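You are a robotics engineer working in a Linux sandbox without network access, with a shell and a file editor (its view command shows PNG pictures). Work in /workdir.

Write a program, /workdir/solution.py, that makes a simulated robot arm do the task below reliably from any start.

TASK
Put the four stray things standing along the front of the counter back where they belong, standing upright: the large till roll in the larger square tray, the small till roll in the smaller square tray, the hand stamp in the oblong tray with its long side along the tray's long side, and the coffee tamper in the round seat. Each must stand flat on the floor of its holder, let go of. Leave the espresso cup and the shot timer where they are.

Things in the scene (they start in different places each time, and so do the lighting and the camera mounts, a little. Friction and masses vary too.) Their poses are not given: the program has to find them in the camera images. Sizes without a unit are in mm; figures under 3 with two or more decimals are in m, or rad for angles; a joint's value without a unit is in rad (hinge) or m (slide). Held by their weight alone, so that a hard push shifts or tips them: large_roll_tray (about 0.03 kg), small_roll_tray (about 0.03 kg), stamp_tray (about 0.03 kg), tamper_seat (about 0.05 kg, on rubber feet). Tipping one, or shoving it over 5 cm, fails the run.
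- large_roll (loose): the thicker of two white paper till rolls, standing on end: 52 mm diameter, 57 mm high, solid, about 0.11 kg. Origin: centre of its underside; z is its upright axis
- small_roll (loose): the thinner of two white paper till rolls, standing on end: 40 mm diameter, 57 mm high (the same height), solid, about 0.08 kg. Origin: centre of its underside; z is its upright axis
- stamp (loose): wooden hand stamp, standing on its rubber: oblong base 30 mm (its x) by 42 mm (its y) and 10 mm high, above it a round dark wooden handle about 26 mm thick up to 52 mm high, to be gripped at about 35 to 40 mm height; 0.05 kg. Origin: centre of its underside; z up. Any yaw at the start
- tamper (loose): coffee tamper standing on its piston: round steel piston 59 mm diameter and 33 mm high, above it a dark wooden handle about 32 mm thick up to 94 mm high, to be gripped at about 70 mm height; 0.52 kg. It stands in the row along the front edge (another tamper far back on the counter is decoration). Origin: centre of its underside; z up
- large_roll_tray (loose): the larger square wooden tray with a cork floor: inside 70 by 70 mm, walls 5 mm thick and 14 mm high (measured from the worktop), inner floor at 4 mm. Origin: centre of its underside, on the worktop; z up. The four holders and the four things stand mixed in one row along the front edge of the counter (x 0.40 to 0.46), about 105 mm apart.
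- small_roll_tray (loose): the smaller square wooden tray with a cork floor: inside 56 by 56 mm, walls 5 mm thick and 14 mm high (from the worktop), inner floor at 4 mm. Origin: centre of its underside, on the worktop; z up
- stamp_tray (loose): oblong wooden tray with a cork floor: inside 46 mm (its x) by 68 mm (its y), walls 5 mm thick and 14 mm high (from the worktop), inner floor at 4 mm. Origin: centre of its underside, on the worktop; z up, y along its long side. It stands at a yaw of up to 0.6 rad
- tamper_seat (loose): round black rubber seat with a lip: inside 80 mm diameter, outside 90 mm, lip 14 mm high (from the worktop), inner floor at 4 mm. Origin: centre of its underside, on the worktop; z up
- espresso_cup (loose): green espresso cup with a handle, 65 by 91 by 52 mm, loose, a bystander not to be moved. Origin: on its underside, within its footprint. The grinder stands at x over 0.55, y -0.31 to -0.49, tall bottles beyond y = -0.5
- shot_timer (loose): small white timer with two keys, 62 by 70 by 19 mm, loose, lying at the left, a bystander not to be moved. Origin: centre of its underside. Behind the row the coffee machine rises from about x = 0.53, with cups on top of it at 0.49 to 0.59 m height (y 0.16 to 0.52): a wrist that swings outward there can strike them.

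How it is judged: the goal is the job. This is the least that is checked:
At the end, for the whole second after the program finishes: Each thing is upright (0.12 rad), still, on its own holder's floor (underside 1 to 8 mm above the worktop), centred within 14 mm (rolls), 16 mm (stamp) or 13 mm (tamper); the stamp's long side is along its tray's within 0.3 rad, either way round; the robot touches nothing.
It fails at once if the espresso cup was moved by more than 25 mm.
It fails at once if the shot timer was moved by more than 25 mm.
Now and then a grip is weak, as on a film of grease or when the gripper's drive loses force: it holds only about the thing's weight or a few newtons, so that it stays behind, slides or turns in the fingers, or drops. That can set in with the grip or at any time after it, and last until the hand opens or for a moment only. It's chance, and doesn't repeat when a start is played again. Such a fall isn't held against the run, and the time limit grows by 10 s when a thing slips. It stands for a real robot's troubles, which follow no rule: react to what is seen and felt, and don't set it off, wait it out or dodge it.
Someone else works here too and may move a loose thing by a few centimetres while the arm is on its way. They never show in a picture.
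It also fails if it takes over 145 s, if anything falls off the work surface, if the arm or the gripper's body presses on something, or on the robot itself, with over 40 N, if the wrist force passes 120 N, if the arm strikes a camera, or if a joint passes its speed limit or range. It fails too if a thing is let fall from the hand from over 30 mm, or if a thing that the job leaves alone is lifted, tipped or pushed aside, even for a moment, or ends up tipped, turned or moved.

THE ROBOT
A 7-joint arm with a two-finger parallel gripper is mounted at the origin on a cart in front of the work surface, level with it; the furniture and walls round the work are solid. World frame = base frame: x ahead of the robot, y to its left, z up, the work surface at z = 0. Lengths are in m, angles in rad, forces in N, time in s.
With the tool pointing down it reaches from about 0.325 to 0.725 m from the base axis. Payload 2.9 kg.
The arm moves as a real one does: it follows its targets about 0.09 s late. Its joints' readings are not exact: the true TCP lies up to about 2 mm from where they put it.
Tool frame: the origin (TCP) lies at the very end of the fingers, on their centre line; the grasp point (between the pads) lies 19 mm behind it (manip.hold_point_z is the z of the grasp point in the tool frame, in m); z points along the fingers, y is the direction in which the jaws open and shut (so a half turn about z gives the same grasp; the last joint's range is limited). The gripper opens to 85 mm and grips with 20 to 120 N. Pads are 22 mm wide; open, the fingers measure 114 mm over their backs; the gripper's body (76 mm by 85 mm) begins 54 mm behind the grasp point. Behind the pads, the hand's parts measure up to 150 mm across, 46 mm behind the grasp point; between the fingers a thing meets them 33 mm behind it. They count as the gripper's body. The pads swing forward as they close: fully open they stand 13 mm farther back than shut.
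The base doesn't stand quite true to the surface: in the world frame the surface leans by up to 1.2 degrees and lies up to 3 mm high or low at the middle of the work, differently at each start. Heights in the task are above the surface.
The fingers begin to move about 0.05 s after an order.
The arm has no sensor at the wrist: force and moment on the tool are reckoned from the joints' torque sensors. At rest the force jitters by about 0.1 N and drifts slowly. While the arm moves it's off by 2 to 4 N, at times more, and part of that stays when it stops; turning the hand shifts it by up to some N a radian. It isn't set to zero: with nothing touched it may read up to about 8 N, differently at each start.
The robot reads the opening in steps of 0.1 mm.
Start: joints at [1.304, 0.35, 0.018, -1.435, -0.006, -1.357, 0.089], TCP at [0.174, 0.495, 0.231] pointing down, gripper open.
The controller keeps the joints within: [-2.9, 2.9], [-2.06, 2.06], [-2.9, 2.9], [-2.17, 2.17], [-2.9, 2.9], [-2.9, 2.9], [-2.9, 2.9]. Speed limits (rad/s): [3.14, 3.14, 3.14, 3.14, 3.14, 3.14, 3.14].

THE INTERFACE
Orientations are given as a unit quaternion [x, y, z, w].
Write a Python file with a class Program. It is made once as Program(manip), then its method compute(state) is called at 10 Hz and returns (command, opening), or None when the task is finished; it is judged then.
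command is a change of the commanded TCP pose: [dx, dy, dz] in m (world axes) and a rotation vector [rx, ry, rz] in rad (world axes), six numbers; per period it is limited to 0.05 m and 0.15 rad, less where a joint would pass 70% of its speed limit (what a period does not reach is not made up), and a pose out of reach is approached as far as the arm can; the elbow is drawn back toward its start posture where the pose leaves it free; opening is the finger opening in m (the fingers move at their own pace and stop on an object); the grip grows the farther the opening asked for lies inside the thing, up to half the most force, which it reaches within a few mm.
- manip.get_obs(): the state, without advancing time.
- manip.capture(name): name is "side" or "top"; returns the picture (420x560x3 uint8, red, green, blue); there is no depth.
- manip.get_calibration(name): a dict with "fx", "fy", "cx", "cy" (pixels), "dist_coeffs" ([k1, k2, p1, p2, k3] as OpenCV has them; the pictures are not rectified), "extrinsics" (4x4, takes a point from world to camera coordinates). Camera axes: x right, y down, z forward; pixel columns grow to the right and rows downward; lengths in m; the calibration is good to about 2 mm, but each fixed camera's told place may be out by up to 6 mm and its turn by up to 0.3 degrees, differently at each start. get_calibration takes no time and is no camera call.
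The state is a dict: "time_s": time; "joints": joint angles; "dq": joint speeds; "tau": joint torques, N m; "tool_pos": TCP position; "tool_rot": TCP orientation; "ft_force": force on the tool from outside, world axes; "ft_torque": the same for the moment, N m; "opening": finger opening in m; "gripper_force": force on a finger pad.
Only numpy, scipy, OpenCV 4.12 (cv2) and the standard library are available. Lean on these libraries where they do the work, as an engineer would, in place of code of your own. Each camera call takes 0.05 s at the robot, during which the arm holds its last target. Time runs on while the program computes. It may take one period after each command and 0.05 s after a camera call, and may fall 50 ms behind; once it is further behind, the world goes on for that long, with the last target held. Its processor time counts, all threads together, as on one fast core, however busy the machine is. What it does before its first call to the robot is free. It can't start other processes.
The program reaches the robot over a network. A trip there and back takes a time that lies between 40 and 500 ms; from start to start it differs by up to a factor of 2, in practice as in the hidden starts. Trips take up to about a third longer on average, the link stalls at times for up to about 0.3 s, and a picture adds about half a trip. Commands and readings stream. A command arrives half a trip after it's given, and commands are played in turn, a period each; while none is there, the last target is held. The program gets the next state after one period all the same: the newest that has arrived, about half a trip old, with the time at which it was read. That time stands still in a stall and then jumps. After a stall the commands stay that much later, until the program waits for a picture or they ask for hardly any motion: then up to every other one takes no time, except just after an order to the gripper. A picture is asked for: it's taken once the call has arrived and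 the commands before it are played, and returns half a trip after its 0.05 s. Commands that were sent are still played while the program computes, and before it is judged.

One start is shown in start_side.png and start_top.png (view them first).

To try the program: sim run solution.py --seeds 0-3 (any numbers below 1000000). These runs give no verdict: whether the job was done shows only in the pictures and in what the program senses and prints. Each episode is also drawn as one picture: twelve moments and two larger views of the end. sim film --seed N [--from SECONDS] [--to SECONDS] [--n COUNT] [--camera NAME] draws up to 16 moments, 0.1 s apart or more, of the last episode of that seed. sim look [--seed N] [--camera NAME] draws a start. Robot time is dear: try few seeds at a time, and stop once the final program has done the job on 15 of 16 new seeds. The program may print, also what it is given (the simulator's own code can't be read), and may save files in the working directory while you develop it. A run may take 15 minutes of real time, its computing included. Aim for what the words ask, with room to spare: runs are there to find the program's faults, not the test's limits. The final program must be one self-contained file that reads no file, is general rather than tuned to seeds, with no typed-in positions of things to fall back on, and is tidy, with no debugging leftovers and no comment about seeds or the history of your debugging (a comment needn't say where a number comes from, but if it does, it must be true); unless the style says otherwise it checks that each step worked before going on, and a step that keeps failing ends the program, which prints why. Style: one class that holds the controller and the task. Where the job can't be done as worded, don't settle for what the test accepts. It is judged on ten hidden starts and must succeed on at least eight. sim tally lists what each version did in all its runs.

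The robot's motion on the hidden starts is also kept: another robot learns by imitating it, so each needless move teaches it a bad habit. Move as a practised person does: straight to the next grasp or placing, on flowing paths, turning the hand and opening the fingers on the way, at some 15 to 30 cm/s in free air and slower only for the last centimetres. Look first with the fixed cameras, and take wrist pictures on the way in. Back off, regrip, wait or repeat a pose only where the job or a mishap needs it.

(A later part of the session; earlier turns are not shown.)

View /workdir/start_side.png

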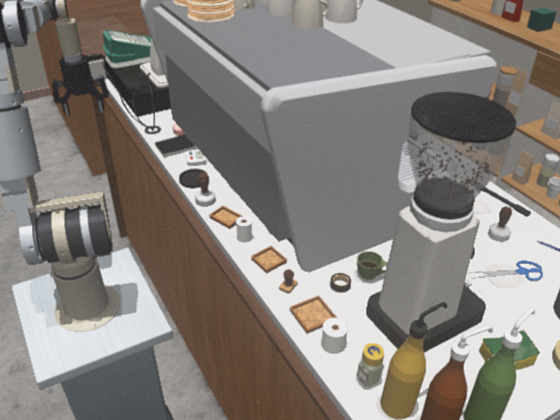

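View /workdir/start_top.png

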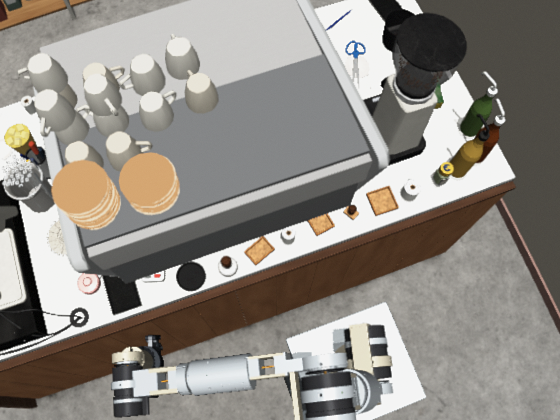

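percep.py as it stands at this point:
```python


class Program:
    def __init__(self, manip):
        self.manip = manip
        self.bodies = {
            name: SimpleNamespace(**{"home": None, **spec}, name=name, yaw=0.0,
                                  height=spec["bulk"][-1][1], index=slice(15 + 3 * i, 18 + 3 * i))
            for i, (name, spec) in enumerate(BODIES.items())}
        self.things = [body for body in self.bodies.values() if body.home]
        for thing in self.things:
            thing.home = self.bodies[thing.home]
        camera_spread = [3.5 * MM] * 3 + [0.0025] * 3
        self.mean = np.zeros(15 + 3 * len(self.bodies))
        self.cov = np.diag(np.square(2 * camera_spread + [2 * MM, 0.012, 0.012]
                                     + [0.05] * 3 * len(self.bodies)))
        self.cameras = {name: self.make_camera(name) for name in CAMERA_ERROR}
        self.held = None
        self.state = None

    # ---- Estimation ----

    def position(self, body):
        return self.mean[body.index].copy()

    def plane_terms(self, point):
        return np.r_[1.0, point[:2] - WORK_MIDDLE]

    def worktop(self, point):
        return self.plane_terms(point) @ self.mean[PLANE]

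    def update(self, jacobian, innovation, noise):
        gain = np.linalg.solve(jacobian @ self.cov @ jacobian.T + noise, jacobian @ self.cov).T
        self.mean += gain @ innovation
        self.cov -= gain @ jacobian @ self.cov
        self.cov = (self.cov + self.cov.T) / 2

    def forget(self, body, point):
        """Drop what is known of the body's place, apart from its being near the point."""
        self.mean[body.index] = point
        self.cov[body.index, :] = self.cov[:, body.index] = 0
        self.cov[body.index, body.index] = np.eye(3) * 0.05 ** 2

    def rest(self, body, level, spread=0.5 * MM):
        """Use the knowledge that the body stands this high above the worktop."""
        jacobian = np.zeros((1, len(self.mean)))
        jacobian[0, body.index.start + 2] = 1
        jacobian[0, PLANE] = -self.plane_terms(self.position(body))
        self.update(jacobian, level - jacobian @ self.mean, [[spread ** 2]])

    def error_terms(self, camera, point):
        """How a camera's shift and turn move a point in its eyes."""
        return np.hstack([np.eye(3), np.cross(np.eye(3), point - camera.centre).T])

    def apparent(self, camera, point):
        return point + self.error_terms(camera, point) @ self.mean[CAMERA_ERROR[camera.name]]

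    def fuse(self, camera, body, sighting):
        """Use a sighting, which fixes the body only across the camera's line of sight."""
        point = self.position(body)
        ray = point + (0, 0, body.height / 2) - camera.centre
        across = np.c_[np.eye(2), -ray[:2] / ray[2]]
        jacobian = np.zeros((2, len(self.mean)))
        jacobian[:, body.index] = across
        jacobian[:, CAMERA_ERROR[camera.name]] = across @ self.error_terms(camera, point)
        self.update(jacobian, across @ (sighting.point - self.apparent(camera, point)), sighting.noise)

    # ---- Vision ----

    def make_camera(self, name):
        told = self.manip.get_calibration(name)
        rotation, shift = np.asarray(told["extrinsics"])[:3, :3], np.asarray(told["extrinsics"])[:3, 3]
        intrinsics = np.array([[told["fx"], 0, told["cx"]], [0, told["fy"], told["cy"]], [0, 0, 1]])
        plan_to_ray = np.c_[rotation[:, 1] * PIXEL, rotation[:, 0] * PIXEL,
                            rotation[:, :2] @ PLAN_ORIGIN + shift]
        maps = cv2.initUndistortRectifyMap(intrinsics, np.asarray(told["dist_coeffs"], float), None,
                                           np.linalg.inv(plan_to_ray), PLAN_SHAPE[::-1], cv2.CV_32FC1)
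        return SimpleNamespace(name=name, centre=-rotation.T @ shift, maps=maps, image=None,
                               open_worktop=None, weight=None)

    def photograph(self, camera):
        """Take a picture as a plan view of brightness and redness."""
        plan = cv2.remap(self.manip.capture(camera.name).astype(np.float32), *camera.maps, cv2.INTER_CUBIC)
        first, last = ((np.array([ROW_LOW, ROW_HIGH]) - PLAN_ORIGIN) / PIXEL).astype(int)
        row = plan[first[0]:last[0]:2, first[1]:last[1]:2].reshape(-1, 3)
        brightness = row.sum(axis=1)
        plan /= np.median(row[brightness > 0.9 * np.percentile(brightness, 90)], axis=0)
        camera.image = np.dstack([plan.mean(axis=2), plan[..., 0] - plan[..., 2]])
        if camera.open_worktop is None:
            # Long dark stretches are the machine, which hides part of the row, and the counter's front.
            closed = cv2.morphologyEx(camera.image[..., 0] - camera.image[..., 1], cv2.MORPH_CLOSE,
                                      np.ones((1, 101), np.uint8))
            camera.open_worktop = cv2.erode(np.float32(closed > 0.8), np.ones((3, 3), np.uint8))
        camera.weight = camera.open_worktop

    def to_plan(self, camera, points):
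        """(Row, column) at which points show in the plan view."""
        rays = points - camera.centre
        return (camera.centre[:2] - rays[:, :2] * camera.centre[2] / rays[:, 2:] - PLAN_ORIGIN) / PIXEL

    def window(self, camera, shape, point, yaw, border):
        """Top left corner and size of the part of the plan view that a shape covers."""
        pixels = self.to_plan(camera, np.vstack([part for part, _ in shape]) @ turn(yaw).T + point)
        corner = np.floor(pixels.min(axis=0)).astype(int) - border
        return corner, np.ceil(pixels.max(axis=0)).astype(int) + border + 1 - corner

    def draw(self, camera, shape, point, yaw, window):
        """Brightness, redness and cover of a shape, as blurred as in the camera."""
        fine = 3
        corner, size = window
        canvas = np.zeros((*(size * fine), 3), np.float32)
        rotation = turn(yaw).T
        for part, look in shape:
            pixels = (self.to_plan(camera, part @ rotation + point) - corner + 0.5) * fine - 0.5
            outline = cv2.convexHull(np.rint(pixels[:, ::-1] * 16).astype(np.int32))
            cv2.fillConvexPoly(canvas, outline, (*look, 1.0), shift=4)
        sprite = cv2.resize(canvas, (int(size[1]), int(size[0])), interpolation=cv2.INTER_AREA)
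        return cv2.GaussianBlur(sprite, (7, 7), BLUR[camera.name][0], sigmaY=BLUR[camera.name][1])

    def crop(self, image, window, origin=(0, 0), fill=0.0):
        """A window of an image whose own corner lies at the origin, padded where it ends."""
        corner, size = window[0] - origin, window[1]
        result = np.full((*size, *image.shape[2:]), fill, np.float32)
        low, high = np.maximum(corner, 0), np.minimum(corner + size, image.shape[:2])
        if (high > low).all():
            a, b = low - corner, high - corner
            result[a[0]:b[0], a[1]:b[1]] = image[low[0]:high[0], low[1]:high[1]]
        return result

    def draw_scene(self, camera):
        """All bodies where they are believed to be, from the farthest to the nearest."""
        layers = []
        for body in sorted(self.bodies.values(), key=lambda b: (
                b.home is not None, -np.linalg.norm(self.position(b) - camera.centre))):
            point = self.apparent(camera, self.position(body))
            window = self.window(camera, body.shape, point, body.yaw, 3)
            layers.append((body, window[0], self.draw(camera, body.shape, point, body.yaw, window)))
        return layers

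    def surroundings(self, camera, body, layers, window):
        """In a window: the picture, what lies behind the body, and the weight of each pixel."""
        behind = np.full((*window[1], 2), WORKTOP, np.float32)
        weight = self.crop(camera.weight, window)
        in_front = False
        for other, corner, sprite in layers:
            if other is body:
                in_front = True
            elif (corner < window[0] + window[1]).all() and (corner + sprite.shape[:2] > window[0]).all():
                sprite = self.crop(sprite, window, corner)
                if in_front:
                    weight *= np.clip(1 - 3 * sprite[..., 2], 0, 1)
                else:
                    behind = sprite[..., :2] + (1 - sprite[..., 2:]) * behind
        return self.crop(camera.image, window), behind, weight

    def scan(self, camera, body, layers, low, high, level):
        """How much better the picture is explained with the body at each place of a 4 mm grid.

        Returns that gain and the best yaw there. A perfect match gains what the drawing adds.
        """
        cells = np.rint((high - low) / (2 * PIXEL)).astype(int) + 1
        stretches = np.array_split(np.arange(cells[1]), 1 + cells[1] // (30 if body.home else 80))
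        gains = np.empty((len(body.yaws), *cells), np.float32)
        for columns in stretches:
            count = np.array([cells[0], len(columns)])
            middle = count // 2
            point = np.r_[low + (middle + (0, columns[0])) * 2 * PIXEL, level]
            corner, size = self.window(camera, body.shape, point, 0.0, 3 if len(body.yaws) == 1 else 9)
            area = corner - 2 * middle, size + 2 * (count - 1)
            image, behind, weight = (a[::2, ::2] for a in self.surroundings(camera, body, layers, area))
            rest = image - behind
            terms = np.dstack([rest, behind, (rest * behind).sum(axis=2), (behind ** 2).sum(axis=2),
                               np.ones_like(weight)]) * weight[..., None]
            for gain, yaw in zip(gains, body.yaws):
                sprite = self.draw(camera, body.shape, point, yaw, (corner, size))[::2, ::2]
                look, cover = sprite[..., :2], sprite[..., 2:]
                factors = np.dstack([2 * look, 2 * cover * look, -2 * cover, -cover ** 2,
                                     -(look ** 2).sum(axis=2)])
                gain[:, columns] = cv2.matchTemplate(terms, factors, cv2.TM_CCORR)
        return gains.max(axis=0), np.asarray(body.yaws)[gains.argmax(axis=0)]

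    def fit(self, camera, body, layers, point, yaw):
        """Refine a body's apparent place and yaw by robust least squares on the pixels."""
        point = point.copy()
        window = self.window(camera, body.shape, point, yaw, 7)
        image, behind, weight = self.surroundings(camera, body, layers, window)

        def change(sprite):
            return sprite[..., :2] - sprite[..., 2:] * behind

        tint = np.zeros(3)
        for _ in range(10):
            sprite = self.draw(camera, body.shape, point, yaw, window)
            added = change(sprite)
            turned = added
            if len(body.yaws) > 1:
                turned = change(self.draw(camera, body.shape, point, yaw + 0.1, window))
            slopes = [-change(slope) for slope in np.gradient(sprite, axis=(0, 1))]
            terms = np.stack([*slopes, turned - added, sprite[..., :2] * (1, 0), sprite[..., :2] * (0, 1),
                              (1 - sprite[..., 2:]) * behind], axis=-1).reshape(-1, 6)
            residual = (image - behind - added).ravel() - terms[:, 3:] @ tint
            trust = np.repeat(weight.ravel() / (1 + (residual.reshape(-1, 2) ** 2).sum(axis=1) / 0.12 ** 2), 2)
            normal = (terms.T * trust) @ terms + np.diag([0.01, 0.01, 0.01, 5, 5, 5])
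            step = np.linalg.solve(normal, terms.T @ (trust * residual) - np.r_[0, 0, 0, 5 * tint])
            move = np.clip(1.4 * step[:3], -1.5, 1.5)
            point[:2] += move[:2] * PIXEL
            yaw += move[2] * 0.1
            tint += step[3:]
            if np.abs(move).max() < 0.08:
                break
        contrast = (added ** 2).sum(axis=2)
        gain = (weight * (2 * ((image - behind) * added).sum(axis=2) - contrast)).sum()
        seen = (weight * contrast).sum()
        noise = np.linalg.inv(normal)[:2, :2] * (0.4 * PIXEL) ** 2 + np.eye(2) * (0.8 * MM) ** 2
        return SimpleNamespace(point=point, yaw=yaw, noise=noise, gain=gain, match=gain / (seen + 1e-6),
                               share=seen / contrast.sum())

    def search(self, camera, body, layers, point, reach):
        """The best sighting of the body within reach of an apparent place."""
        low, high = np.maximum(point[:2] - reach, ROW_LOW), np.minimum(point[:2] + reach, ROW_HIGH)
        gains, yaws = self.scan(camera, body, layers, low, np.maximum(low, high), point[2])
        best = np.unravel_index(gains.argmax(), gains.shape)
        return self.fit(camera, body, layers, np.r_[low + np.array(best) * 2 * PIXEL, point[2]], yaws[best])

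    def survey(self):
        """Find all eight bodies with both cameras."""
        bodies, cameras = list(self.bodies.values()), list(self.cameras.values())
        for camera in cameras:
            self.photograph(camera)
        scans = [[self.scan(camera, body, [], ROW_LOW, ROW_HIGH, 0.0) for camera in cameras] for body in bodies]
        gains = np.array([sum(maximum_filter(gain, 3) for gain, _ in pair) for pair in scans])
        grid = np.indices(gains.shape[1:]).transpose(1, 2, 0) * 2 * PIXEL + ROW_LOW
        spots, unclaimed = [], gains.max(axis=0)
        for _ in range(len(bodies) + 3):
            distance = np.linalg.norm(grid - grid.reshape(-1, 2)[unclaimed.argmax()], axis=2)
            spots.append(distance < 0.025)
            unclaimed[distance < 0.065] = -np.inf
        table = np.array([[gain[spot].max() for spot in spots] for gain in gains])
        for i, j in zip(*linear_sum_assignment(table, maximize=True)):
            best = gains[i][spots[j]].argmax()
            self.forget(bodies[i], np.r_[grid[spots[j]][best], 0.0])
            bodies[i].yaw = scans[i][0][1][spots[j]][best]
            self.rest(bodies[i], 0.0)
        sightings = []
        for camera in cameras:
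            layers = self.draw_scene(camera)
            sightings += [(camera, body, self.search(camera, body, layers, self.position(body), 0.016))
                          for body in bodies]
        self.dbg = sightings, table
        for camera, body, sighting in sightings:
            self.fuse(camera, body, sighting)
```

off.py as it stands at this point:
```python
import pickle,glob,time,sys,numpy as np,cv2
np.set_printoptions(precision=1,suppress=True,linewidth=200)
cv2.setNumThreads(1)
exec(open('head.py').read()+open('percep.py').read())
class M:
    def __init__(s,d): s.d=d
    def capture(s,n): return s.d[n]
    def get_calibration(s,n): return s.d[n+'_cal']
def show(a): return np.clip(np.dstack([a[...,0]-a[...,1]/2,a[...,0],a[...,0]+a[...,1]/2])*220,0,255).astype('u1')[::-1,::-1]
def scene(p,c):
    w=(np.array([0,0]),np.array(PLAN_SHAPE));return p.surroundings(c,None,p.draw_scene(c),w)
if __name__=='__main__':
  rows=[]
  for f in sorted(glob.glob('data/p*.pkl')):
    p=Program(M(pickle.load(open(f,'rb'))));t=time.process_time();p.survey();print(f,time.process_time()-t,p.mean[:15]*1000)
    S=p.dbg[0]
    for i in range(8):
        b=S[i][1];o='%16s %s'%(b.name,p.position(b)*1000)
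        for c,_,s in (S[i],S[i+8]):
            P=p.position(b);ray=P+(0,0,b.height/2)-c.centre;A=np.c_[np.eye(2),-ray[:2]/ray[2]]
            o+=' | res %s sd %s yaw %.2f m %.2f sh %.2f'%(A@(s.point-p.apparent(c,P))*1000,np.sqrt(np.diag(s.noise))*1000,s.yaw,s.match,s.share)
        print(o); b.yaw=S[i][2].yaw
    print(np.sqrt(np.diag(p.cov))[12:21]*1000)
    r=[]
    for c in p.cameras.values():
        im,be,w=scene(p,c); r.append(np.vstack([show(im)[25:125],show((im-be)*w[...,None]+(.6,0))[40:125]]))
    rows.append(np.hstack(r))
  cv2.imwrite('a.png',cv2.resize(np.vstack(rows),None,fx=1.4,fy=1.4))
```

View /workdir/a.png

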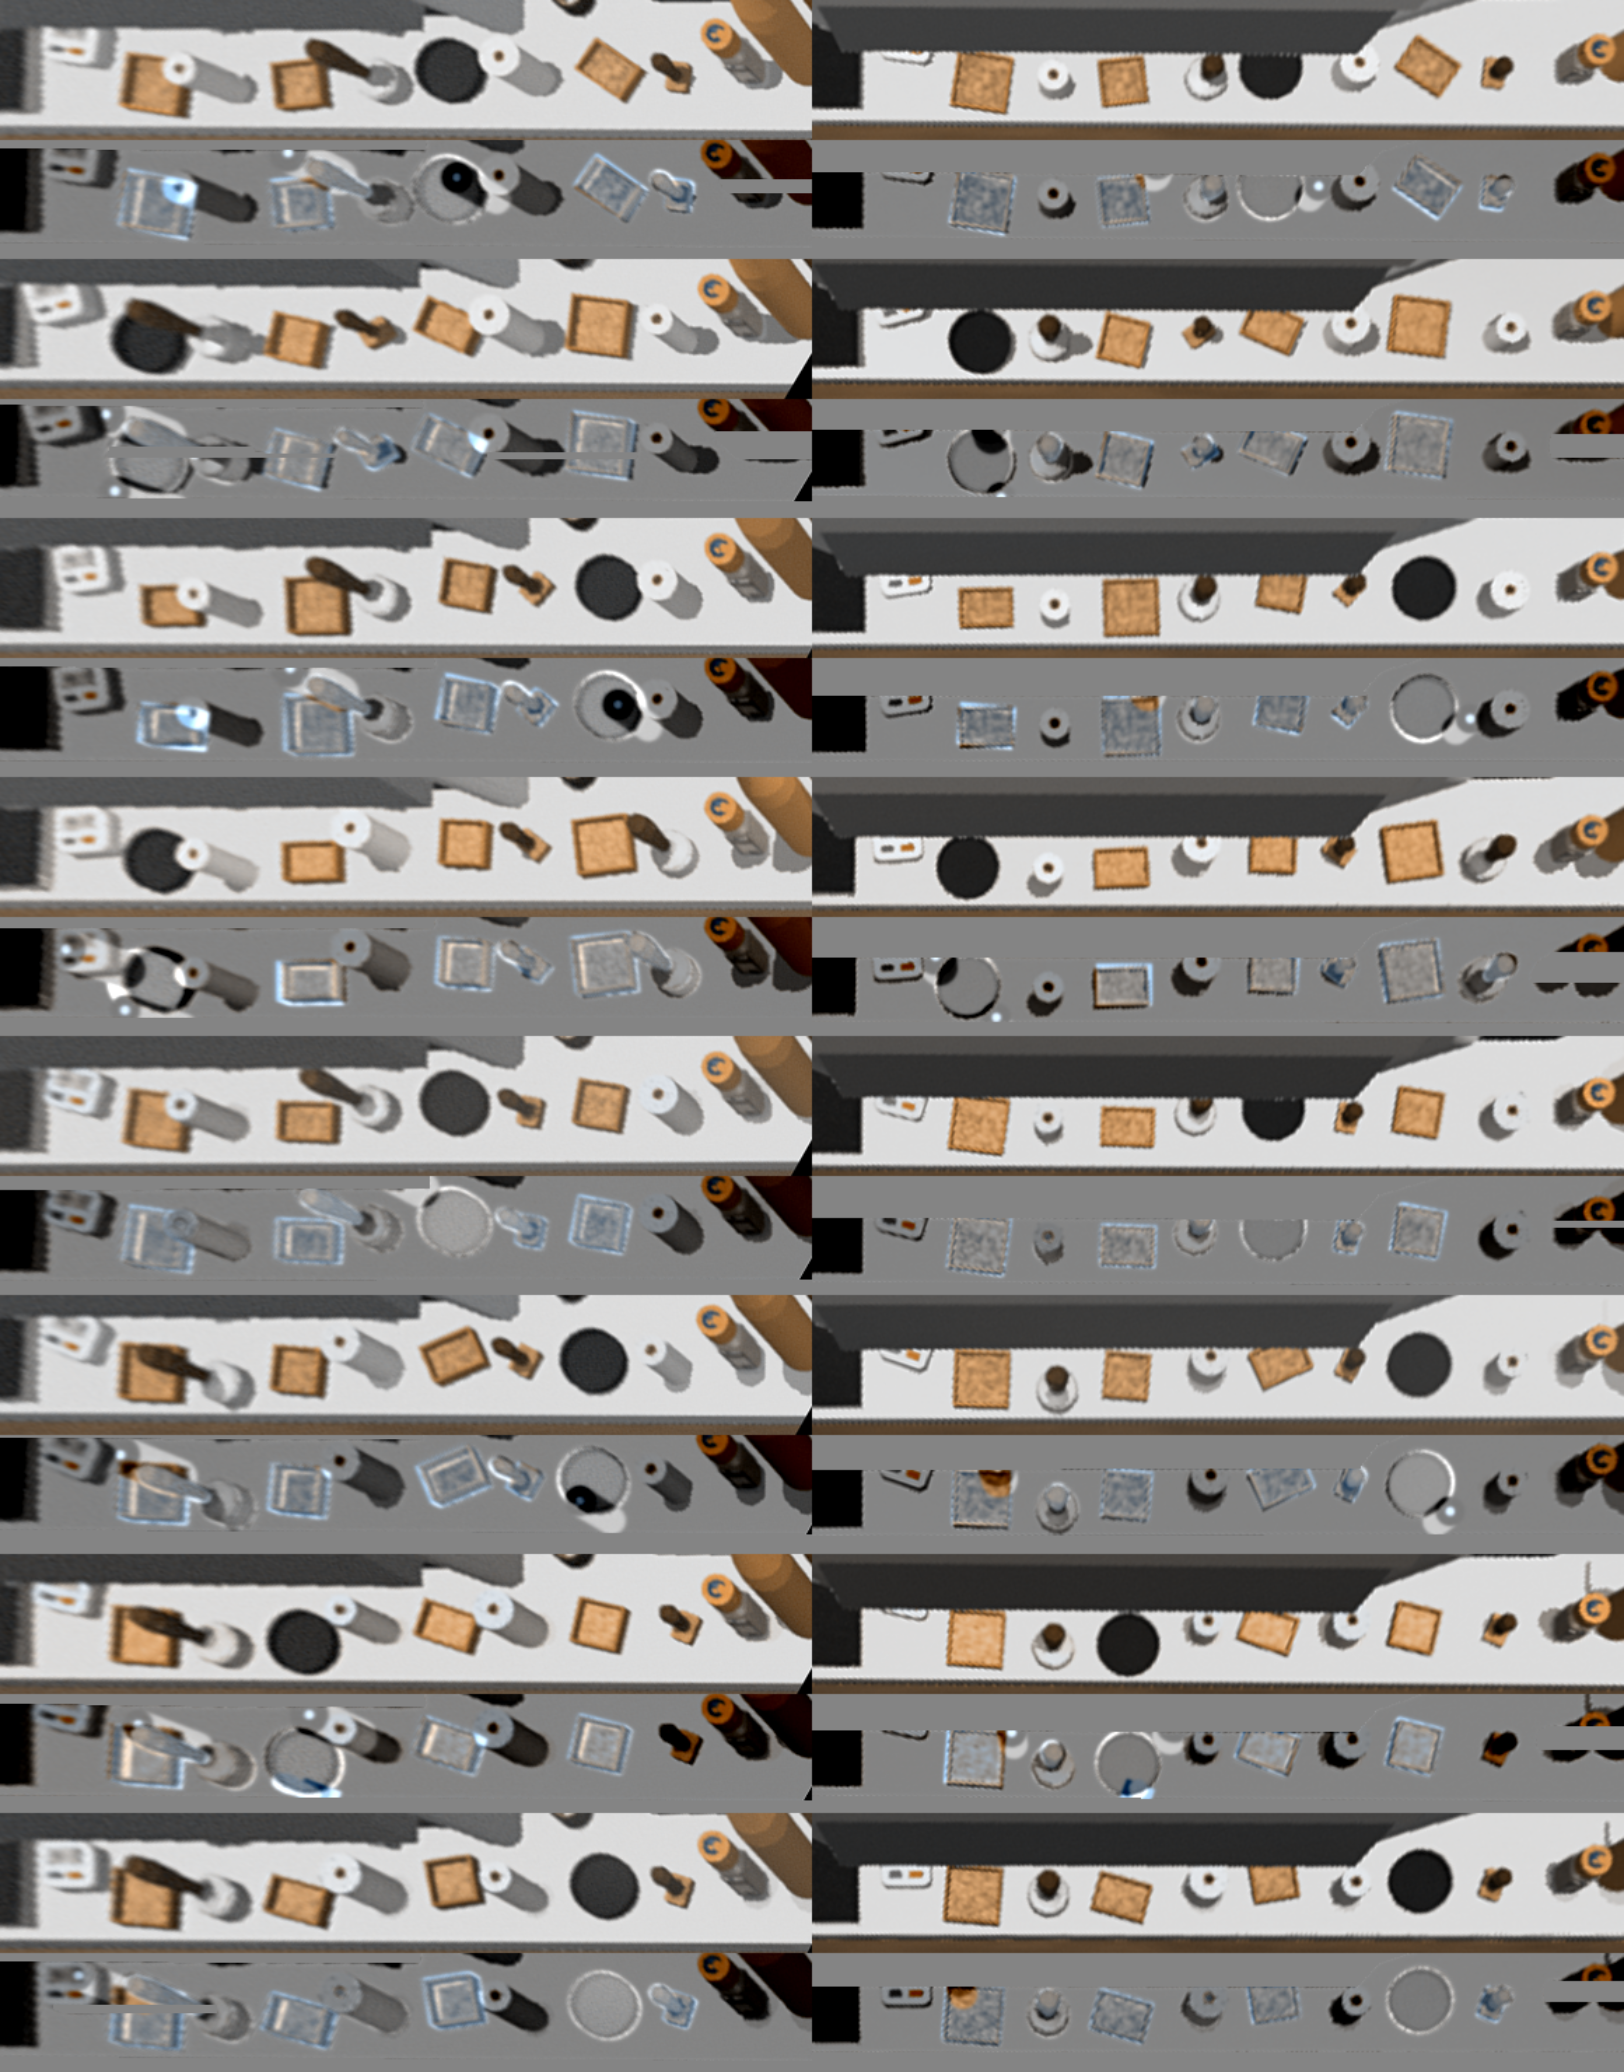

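```bash
cd /workdir; python3 - <<'E'
s=open('percep.py').read()
a=s.index('    def survey(self):')
s=s[:a]+'''    def assign(self, bodies, known):
        """Place bodies where they best explain what the known ones leave unexplained."""
        scenes = [(camera, self.draw_scene(camera, known)) for camera in self.cameras.values()]
        scans = [[self.scan(camera, body, layers, ROW_LOW, ROW_HIGH, 0.0) for camera, layers in scenes]
                 for body in bodies]
        gains = np.array([sum(maximum_filter(gain, 3) for gain, _ in pair) for pair in scans])
        grid = np.indices(gains.shape[1:]).transpose(1, 2, 0) * 2 * PIXEL + ROW_LOW
        for other in known:
            gains[:, np.linalg.norm(grid - self.position(other)[:2], axis=2) < 0.055] = -1e6
        spots, unclaimed = [], gains.max(axis=0)
        for _ in range(len(bodies) + 2):
            distance = np.linalg.norm(grid - grid.reshape(-1, 2)[unclaimed.argmax()], axis=2)
            spots.append(distance < 0.025)
            unclaimed[distance < 0.075] = -np.inf
        table = np.array([[gain[spot].max() for spot in spots] for gain in gains])
        self.tables.append(table)
        for i, j in zip(*linear_sum_assignment(table, maximize=True)):
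            self.forget(bodies[i], np.r_[grid[spots[j]][gains[i][spots[j]].argmax()], 0.0])
            self.rest(bodies[i], 0.0)

    def survey(self):
        """Find all eight bodies with both cameras, those of the strongest contrast first."""
        for camera in self.cameras.values():
            self.photograph(camera)
        known = []
        self.tables = []; self.dbg = []
        for names in SEARCH_ORDER:
            group = [self.bodies[name] for name in names]
            self.assign(group, known)
            known += group
            for camera in self.cameras.values():
                layers = self.draw_scene(camera, known)
                for body in group:
                    sighting = self.search(camera, body, layers, self.apparent(camera, self.position(body)), 0.016)
                    self.fuse(camera, body, sighting)
                    body.yaw = sighting.yaw
                    self.dbg.append((camera, body, sighting))
'''
s=s.replace('def draw_scene(self, camera):','def draw_scene(self, camera, bodies):').replace('sorted(self.bodies.values(), key','sorted(bodies, key')
s=s.replace('''            camera.open_worktop = cv2.erode(np.float32(closed > 0.8), np.ones((3, 3), np.uint8))''','''            light = cv2.morphologyEx(np.float32(closed > 0.8), cv2.MORPH_CLOSE, np.ones((25, 1), np.uint8))
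            camera.open_worktop = cv2.erode(light, np.ones((3, 3), np.uint8))''')
open('percep.py','w').write(s)
open('head.py','a').write('''SEARCH_ORDER = [("large_roll_tray", "small_roll_tray", "stamp_tray", "tamper_seat"),
                ("stamp", "tamper"), ("large_roll", "small_roll")]
''')
s=open('off.py').read()
s=s.replace("p.draw_scene(c)","p.draw_scene(c,p.bodies.values())").replace("S=p.dbg[0]","S=[x for c in('side','top') for x in p.dbg if x[0].name==c]; [print(t) for t in p.tables if len(sys.argv)>1]")
open('off.py','w').write(s)
E
cat > tune.py <<'E'
from off import *
import off,cProfile
from scipy.optimize import minimize
PS=[]
for f in sorted(glob.glob('data/p*.pkl')):
    p=Program(M(pickle.load(open(f,'rb'))))
    if not PS: cProfile.runctx('p.survey()',globals(),locals(),sort='tottime',filename='prof')
    else: p.survey()
    PS.append(p)
import pstats;pstats.Stats('prof').sort_stats('tottime').print_stats(8)
np.set_printoptions(precision=2)
for cam in('side','top'):
  for bl in [(.6,.6),(.9,.7),(1.1,.8),(1.4,1.)]:
    off.BLUR[cam]=bl;tot=0;out=[]
    for name in BODIES:
      looks=list(dict.fromkeys(l for _,l in BODIES[name]['shape']));A=[];Y=[];R=[]
      for p in PS:
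        c=p.cameras[cam];b=p.bodies[name];L=p.draw_scene(c,p.bodies.values())
        s=p.fit(c,b,L,p.apparent(c,p.position(b)),b.yaw)
        w=p.window(c,b.shape,s.point,s.yaw,3);im,be,wt=p.surroundings(c,b,L,w)
        ks=[p.draw(c,[(a,(float(l==k),0)) for a,l in b.shape],s.point,s.yaw,w) for k in looks]
        A.append(np.stack([(k[...,0]*wt).ravel() for k in ks],1));Y.append(((im-(1-ks[0][...,2:])*be)*wt[...,None]).reshape(-1,2))
      A=np.vstack(A);Y=np.vstack(Y);x=np.linalg.lstsq(A,Y,rcond=None)[0];e=((A@x-Y)**2).sum();tot+=e
      out.append('%s %.0f %s'%(name,e,x.round(2).tolist()))
    print(cam,bl,tot)
    if bl==(.9,.7): print('\n'.join(out))
E
export OMP_NUM_THREADS=1; python3 off.py t | grep -v tray; python3 tune.py
```

View /workdir/a.png

```text
data/p0_857.pkl 1.0281981150000001 [-1.5  0.3  0.2  0.5  0.7  1.7  1.5 -0.2 -0.2  0.1 -1.3 -0.6  0.   0.8 10.3]
[[ 180.1  229.   173.2   94.5   42.9   43.7]
 [ 211.2  191.7  211.2  142.3   41.4   32.8]
 [ 208.5  204.8  181.8  187.5   44.    45.8]
 [ 463.8  -67.5  -33.7 -179.   -35.9   77.4]]
[[ 56.9 102.5  45.6  -7.2]
 [148.3  -1.    6.4  10.1]]
[[66.5 44.4 23.  12.1]
 [67.9 27.6 20.8 12.8]]
     tamper_seat [448.  -54.8  -0.5] | res [-0.5  0.3] sd [0.9 0.9] yaw 0.00 m 0.79 sh 1.00 | res [ 0.6 -0.4] sd [0.9 0.9] yaw 0.00 m 1.04 sh 0.70
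           stamp [ 440.4 -374.4   -3.9] | res [ 0.1 -0.1] sd [0.9 1. ] yaw -1.72 m 0.86 sh 1.00 | res [-0.1  0.1] sd [0.9 0.9] yaw -1.71 m 1.05 sh 1.00
          tamper [429.9  37.    0.2] | res [ 0.2 -0.4] sd [0.9 0.9] yaw 0.00 m 0.95 sh 1.00 | res [-0.3  0.4] sd [1.  0.9] yaw 0.00 m 1.07 sh 0.95
      large_roll [ 439.9 -168.3   -1.8] | res [-0.1 -0. ] sd [1. 1.] yaw 0.00 m 1.32 sh 1.00 | res [0.1 0. ] sd [1.1 1.1] yaw 0.00 m 1.50 sh 0.99
      small_roll [422.  254.5   2.7] | res [0.3 0. ] sd [0.9 1. ] yaw 0.00 m 1.21 sh 1.00 | res [-0.5 -0. ] sd [1.1 1.2] yaw 0.00 m 1.78 sh 1.00
[ 1.9 11.8  4.2  4.   4.2  2.5  3.9  4.2  2.1]
data/p1_560.pkl 1.021950252 [-0.7  0.6  1.4  1.3 -0.1  0.8  0.8 -0.6 -0.5 -0.1 -0.6 -0.3  0.3  1.6 14.2]
[[ 304.   293.5  162.2  119.7   76.    73.7]
 [ 281.   224.8  221.3  133.3   69.6   65.9]
 [ 282.4  228.1  196.3  171.3   81.3   67. ]
 [ 639.4  -66.1 -127.3 -143.3  111.9  133.5]]
[[119.3  56.2  11.8   8.1]
 [ 23.2 105.3 -10.3 -36. ]]
[[51.7 28.8 27.1  8.1]
 [35.4 25.  28.3 12.7]]
     tamper_seat [425.7 357.8   5.5] | res [0.5 0. ] sd [0.9 0.9] yaw 0.00 m 0.98 sh 1.00 | res [-0.5  0. ] sd [0.9 0.8] yaw 0.00 m 1.12 sh 0.99
           stamp [439.5  45.9   1. ] | res [ 0.1 -0.1] sd [0.9 0.9] yaw 0.56 m 0.87 sh 1.00 | res [-0.1  0.1] sd [0.9 1. ] yaw 0.57 m 1.12 sh 1.00
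          tamper [425.4 258.3   3.9] | res [-0.3 -0.1] sd [0.9 1. ] yaw 0.00 m 1.07 sh 1.00 | res [0.4 0.1] sd [0.9 0.9] yaw 0.00 m 1.18 sh 1.00
      large_roll [ 438.4 -157.1   -2. ] | res [ 0.3 -0.2] sd [1. 1.] yaw 0.00 m 1.30 sh 1.00 | res [-0.4  0.2] sd [1.1 1.1] yaw 0.00 m 1.58 sh 1.00
      small_roll [ 434.7 -380.1   -5.2] | res [ 0.1 -0.5] sd [1.1 1.2] yaw 0.00 m 1.39 sh 1.00 | res [-0.1  0.5] sd [1.1 1.1] yaw 0.00 m 1.48 sh 1.00
[ 1.9 11.8  4.3  3.9  4.1  2.2  3.9  4.2  2.1]
data/p2_814.pkl 0.9734187240000001 [ 0.2 -0.3 -1.8 -0.7  0.4 -2.  -0.   0.5  0.6 -0.2 -0.2  1.9 -0.4  0.9 -3.4]
[[ 185.3  317.1  104.9   68.7  107.7  -11.1]
 [ 223.   241.2  175.1  105.   102.9   -0.9]
 [ 213.2  234.3  142.2  143.3  104.4   23.7]
 [ 513.5   33.1  -92.3 -194.4  -30.2 -120.8]]
[[ 50.8  98.   41.4 -57.9]
 [122.5   4.7   7.   26.3]]
[[59.5 52.  18.3 12. ]
 [68.5 35.9 16.8 16.1]]
     tamper_seat [ 444.9 -274.5    0.5] | res [-0.7  0. ] sd [0.9 0.9] yaw 0.00 m 0.74 sh 1.00 | res [ 0.7 -0. ] sd [0.9 0.9] yaw 0.00 m 0.98 sh 1.00
           stamp [ 444.2 -169.1    0.2] | res [ 0.2 -0.1] sd [0.9 1. ] yaw 0.89 m 0.80 sh 1.00 | res [-0.3  0.2] sd [1. 1.] yaw 0.84 m 1.07 sh 0.90
          tamper [427.1  46.   -0.6] | res [-0.3 -0.3] sd [0.9 1. ] yaw 0.00 m 0.94 sh 1.00 | res [0.3 0.2] sd [1.  0.9] yaw 0.00 m 1.07 sh 0.95
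      large_roll [ 427.5 -376.3    0.9] | res [ 0. -0.] sd [1. 1.] yaw 0.00 m 1.44 sh 1.00 | res [-0.   0.1] sd [1.1 1.1] yaw 0.00 m 2.06 sh 1.00
      small_roll [409.5 250.7  -1.2] | res [0.3 0.1] sd [1. 1.] yaw 0.00 m 1.31 sh 1.00 | res [-0.4 -0.1] sd [1.1 1.2] yaw 0.00 m 1.81 sh 1.00
[ 1.9 11.6  4.3  3.9  4.2  2.1  3.9  4.1  2. ]
data/p3_435.pkl 0.9631741800000002 [ 1.8 -2.4 -1.1 -1.6 -0.5 -1.  -1.7  2.4 -1.1  2.2  1.6 -0.2 -0.7 -1.9  4.7]
[[ 179.5  284.2  126.4  115.7   14.    35.7]
 [ 219.1  214.9  159.4  172.7   18.9   36.3]
 [ 215.4  212.7  199.1  149.7   49.7   45.5]
 [ 469.4 -112.6 -188.9 -141.5 -115.6   73.9]]
[[ 72.   91.    6.7 -57.1]
 [123.8   2.6  -3.1   4.3]]
[[40.9 24.8 22.9  5.1]
 [51.3 16.8 21.6  9.2]]
     tamper_seat [423.5 370.2   1. ] | res [-0.  0.] sd [0.9 0.9] yaw 0.00 m 0.56 sh 1.00 | res [ 0. -0.] sd [0.9 0.9] yaw 0.00 m 1.06 sh 0.97
           stamp [ 447.1 -158.6   -1.5] | res [-0.1 -0.1] sd [0.9 1. ] yaw -0.68 m 0.84 sh 1.00 | res [0.1 0.1] sd [1.1 1. ] yaw -0.64 m 1.18 sh 0.92
          tamper [ 433.5 -364.8   -2.4] | res [-0.   0.1] sd [0.9 1. ] yaw 0.00 m 0.89 sh 1.00 | res [ 0.1 -0.1] sd [0.9 0.9] yaw 0.00 m 1.28 sh 1.00
      large_roll [443.6  44.   -0.6] | res [-0.1 -0.2] sd [1. 1.] yaw 0.00 m 0.68 sh 1.00 | res [0.2 0.3] sd [1.2 1.2] yaw 0.00 m 2.35 sh 0.99
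      small_roll [408.6 256.3   0.6] | res [-0.1  0.3] sd [0.9 1. ] yaw 0.00 m 0.94 sh 1.00 | res [ 0.3 -0.5] sd [1.2 1.3] yaw 0.00 m 2.25 sh 1.00
[ 1.9 11.6  4.3  3.8  4.   2.2  3.8  4.1  2. ]
data/p4_56.pkl 0.9547655370000001 [ 1.4 -0.3  1.5 -0.3 -1.   2.3 -1.2  0.4 -1.1  1.3  1.3 -3.2  0.1 -1.  -0.6]
[[ 159.5  216.7  162.6   75.2   22.8   32.8]
 [ 184.5  187.2  154.   180.1   22.8   25.1]
 [ 179.6  194.5  192.8  140.    24.    39.8]
 [ 415.2  -97.4  -64.6 -182.7   16.3   46. ]]
[[ 39.1  90.9  60.1   6.2]
 [121.6  27.4  36.4   7.6]]
[[66.6 47.1 21.4 11.6]
 [74.3 35.2 17.5 15.8]]
     tamper_seat [448.2 -61.    0.1] | res [-0.9  0.1] sd [0.9 0.9] yaw 0.00 m 0.68 sh 1.00 | res [ 1.  -0.1] sd [0.9 0.9] yaw 0.00 m 1.09 sh 0.65
           stamp [ 435.7 -166.     0.2] | res [ 0.3 -0.2] sd [0.9 0.9] yaw 1.36 m 0.69 sh 1.00 | res [-0.3  0.2] sd [1.  0.9] yaw 1.31 m 1.07 sh 1.00
          tamper [439.8  51.   -0. ] | res [ 0.6 -0.4] sd [0.9 0.9] yaw 0.00 m 0.84 sh 0.98 | res [-0.9  0.5] sd [1.1 1. ] yaw 0.00 m 1.10 sh 0.63
      large_roll [ 433.1 -380.8    0.3] | res [ 0.4 -0.2] sd [1.1 1.1] yaw 0.00 m 1.61 sh 1.00 | res [-0.4  0.2] sd [1.1 1.1] yaw 0.00 m 2.43 sh 1.00
      small_roll [420.5 261.2   0.2] | res [0.  0.6] sd [0.9 1. ] yaw 0.00 m 1.25 sh 1.00 | res [-0. -1.] sd [1.2 1.2] yaw 0.00 m 2.35 sh 1.00
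[ 1.9 11.8  4.4  3.9  4.2  2.5  3.8  4.   2.2]
data/p5_439.pkl 0.9429896610000004 [ 0.4  1.8  1.2  1.9 -0.5 -1.8 -0.4 -1.8  0.6 -2.   0.2  1.5  0.6  0.6  0.7]
[[ 180.7  305.4  115.2  124.2   -7.    48. ]
 [ 206.9  256.7  190.1  160.5   10.3   41.7]
 [ 201.1  248.1  153.5  181.6   42.    59. ]
 [ 497.2   80.4 -119.4  -65.  -134.9  -75.8]]
[[ 39.1  97.4  -4.7   0.6]
 [108.3  24.6   7.5 -15. ]]
[[45.3 28.1 26.4  5.6]
 [33.7 34.2 23.   9.1]]
     tamper_seat [ 446.  -261.2    0.4] | res [-0.2 -0.1] sd [0.9 0.9] yaw 0.00 m 0.88 sh 1.00 | res [0.2 0.1] sd [0.8 0.9] yaw 0.00 m 0.80 sh 1.00
           stamp [ 446.9 -162.8    0.5] | res [-0.1  0.1] sd [0.9 0.9] yaw 1.07 m 0.87 sh 1.00 | res [ 0.2 -0.1] sd [1.  0.9] yaw 1.08 m 0.94 sh 0.98
          tamper [410.3 252.5   0.8] | res [0.5 0. ] sd [0.9 1. ] yaw 0.00 m 1.01 sh 1.00 | res [-0.6  0. ] sd [0.9 0.9] yaw 0.00 m 1.03 sh 1.00
      large_roll [444.7  41.1   0.6] | res [-0.1 -0. ] sd [1. 1.] yaw 0.00 m 1.33 sh 1.00 | res [0.1 0. ] sd [1.1 1.1] yaw 0.00 m 2.26 sh 0.99
      small_roll [ 436.2 -375.     0.3] | res [ 0.  -0.2] sd [1.1 1.1] yaw 0.00 m 1.51 sh 1.00 | res [-0.   0.2] sd [1.1 1.1] yaw 0.00 m 2.11 sh 1.00
[ 1.9 11.5  4.4  4.   4.2  2.5  3.9  4.2  2.1]
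data/p6_495.pkl 0.9406569219999996 [ 0.1 -0.4  1.9  0.8 -0.5  1.8  0.1  0.2 -1.4  1.2  0.3 -1.9  0.1 -0.1 19.6]
[[ 261.5  294.4   85.1  112.2  -22.8   54.1]
 [ 278.7  236.3  193.1  136.2   -3.3   38.8]
 [ 273.1  228.7  147.5  168.    17.8   56.9]
 [ 593.1   -1.4 -212.7 -176.1 -173.   -63.5]]
[[ 51.  107.3 -24.4   4.3]
 [119.   -9.   22.2  21.5]]
[[64.6 45.8 33.1 19.6]
 [47.3 51.4 29.  20.3]]
     tamper_seat [418.5 146.3   3.2] | res [-0.2  0.2] sd [0.9 0.9] yaw 0.00 m 0.92 sh 1.00 | res [ 0.2 -0.2] sd [0.9 0.9] yaw 0.00 m 1.05 sh 0.99
           stamp [ 443.2 -383.5   -7.5] | res [ 0.4 -0.4] sd [0.9 1. ] yaw 1.17 m 0.91 sh 1.00 | res [-0.5  0.4] sd [0.9 0.9] yaw 1.20 m 1.12 sh 1.00
          tamper [410.6 251.7   5.2] | res [ 0.6 -0.2] sd [0.9 1. ] yaw 0.00 m 1.05 sh 1.00 | res [-0.7  0.2] sd [0.9 0.9] yaw 0.00 m 1.08 sh 1.00
      large_roll [ 439.9 -160.9   -3. ] | res [-0.2 -0.1] sd [1. 1.] yaw 0.00 m 1.79 sh 1.00 | res [0.3 0.2] sd [1.2 1.2] yaw 0.00 m 2.82 sh 0.99
      small_roll [437.5  39.2   0.9] | res [-0.2 -0.1] sd [1.  1.1] yaw 0.00 m 1.92 sh 1.00 | res [0.3 0.1] sd [1.1 1.2] yaw 0.00 m 2.57 sh 1.00
[ 1.9 11.8  4.3  4.   4.2  2.5  3.9  4.1  2.2]
data/p7_765.pkl 0.9411388719999998 [-2.   0.2 -0.2  0.7  0.9  0.6  1.9 -0.1 -0.  -0.2 -1.6  0.7 -0.1  1.9 15.4]
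[[ 208.3  337.7  113.9   95.8   81.1  -46.6]
 [ 235.9  257.3  158.6  176.    68.8  -15. ]
 [ 229.9  254.9  205.7  143.    79.9    0.9]
 [ 555.3   96.  -148.2  -90.   -26.5 -174.8]]
[[ 48.  102.9  38.6  12.3]
 [136.5  10.5  24.9  11.8]]
[[67.6 44.5 35.4 19. ]
 [52.6 53.3 33.3 19.1]]
     tamper_seat [ 445.7 -269.1   -4.3] | res [-0.1 -0.1] sd [0.9 0.9] yaw 0.00 m 0.79 sh 1.00 | res [0.1 0.1] sd [0.9 0.9] yaw 0.00 m 1.08 sh 1.00
           stamp [ 441.  -372.9   -5.8] | res [ 0.  -0.1] sd [0.9 1. ] yaw 1.25 m 0.78 sh 1.00 | res [-0.   0.1] sd [0.9 0.9] yaw 1.21 m 1.13 sh 1.00
          tamper [421.6 260.4   3.9] | res [ 0.1 -0.2] sd [0.9 1. ] yaw 0.00 m 1.08 sh 1.00 | res [-0.1  0.2] sd [0.9 0.9] yaw 0.00 m 1.18 sh 1.00
      large_roll [432.1  39.8   0.4] | res [ 0.1 -0.2] sd [1. 1.] yaw 0.00 m 1.96 sh 1.00 | res [-0.2  0.3] sd [1.1 1.2] yaw 0.00 m 2.66 sh 1.00
      small_roll [ 429.4 -163.6   -2.7] | res [-0.1 -0.1] sd [1. 1.] yaw 0.00 m 2.02 sh 1.00 | res [0.2 0.2] sd [1.2 1.3] yaw 0.00 m 2.81 sh 1.00
[ 1.9 11.7  4.2  4.   4.2  2.5  3.9  4.2  2. ]
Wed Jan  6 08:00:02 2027    prof

         64364 function calls in 1.018 seconds

   Ordered by: internal time
   List reduced from 209 to 8 due to restriction <8>

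   ncalls  tottime  percall  cumtime  percall filename:lineno(function)
      358    0.739    0.002    0.739    0.002 {matchTemplate}
      505    0.033    0.000    0.103    0.000 <string>:210(draw)
       32    0.031    0.001    0.916    0.029 <string>:259(scan)
     2360    0.028    0.000    0.028    0.000 {method 'reduce' of 'numpy.ufunc' objects}
     3033    0.022    0.000    0.022    0.000 <string>:199(to_plan)
      120    0.015    0.000    0.031    0.000 <string>:243(surroundings)
      505    0.014    0.000    0.014    0.000 {resize}
     2857    0.013    0.000    0.013    0.000 {fillConvexPoly}


side (0.6, 0.6) 2068.184
side (0.9, 0.7) 1914.2347
large_roll_tray 283 [[0.7200000286102295, 0.44999998807907104], [0.41999998688697815, 0.25], [0.6499999761581421, 0.3700000047683716]]
small_roll_tray 222 [[0.7300000190734863, 0.44999998807907104], [0.4000000059604645, 0.25], [0.6600000262260437, 0.3700000047683716]]
stamp_tray 182 [[0.7200000286102295, 0.44999998807907104], [0.41999998688697815, 0.25999999046325684], [0.6399999856948853, 0.3799999952316284]]
tamper_seat 217 [[0.25, 0.0]]
large_roll 225 [[0.6200000047683716, 0.019999999552965164], [1.0399999618530273, -0.019999999552965164], [0.33000001311302185, 0.23999999463558197]]
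small_roll 203 [[0.6100000143051147, 0.019999999552965164], [1.0399999618530273, -0.019999999552965164], [0.4000000059604645, 0.20000000298023224]]
stamp 136 [[0.4399999976158142, 0.11999999731779099], [0.5899999737739563, 0.3499999940395355], [0.2800000011920929, 0.11999999731779099]]
tamper 446 [[0.5400000214576721, 0.009999999776482582], [0.8399999737739563, 0.009999999776482582], [0.25, 0.10999999940395355]]
side (1.1, 0.8) 1840.0916
side (1.4, 1.0) 1784.9514
top (0.6, 0.6) 1067.8955
top (0.9, 0.7) 1005.0668
large_roll_tray 125 [[0.6899999976158142, 0.46000000834465027], [0.3199999928474426, 0.25999999046325684], [0.5600000023841858, 0.4300000071525574]]
small_roll_tray 117 [[0.6899999976158142, 0.46000000834465027], [0.3499999940395355, 0.25], [0.5600000023841858, 0.41999998688697815]]
stamp_tray 108 [[0.6899999976158142, 0.46000000834465027], [0.3700000047683716, 0.25999999046325684], [0.5600000023841858, 0.41999998688697815]]
tamper_seat 125 [[0.1599999964237213, 0.009999999776482582]]
large_roll 160 [[0.47999998927116394, 0.029999999329447746], [1.0299999713897705, -0.009999999776482582], [0.18000000715255737, 0.23999999463558197]]
small_roll 125 [[0.49000000953674316, 0.029999999329447746], [1.0299999713897705, -0.009999999776482582], [0.20000000298023224, 0.23000000417232513]]
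stamp 72 [[0.41999998688697815, 0.05000000074505806], [0.5400000214576721, 0.3799999952316284], [0.1599999964237213, 0.12999999523162842]]
tamper 173 [[0.5, 0.03999999910593033], [0.8600000143051147, 0.009999999776482582], [0.18000000715255737, 0.14000000059604645]]
top (1.1, 0.8) 997.6935
top (1.4, 1.0) 1021.34717
```

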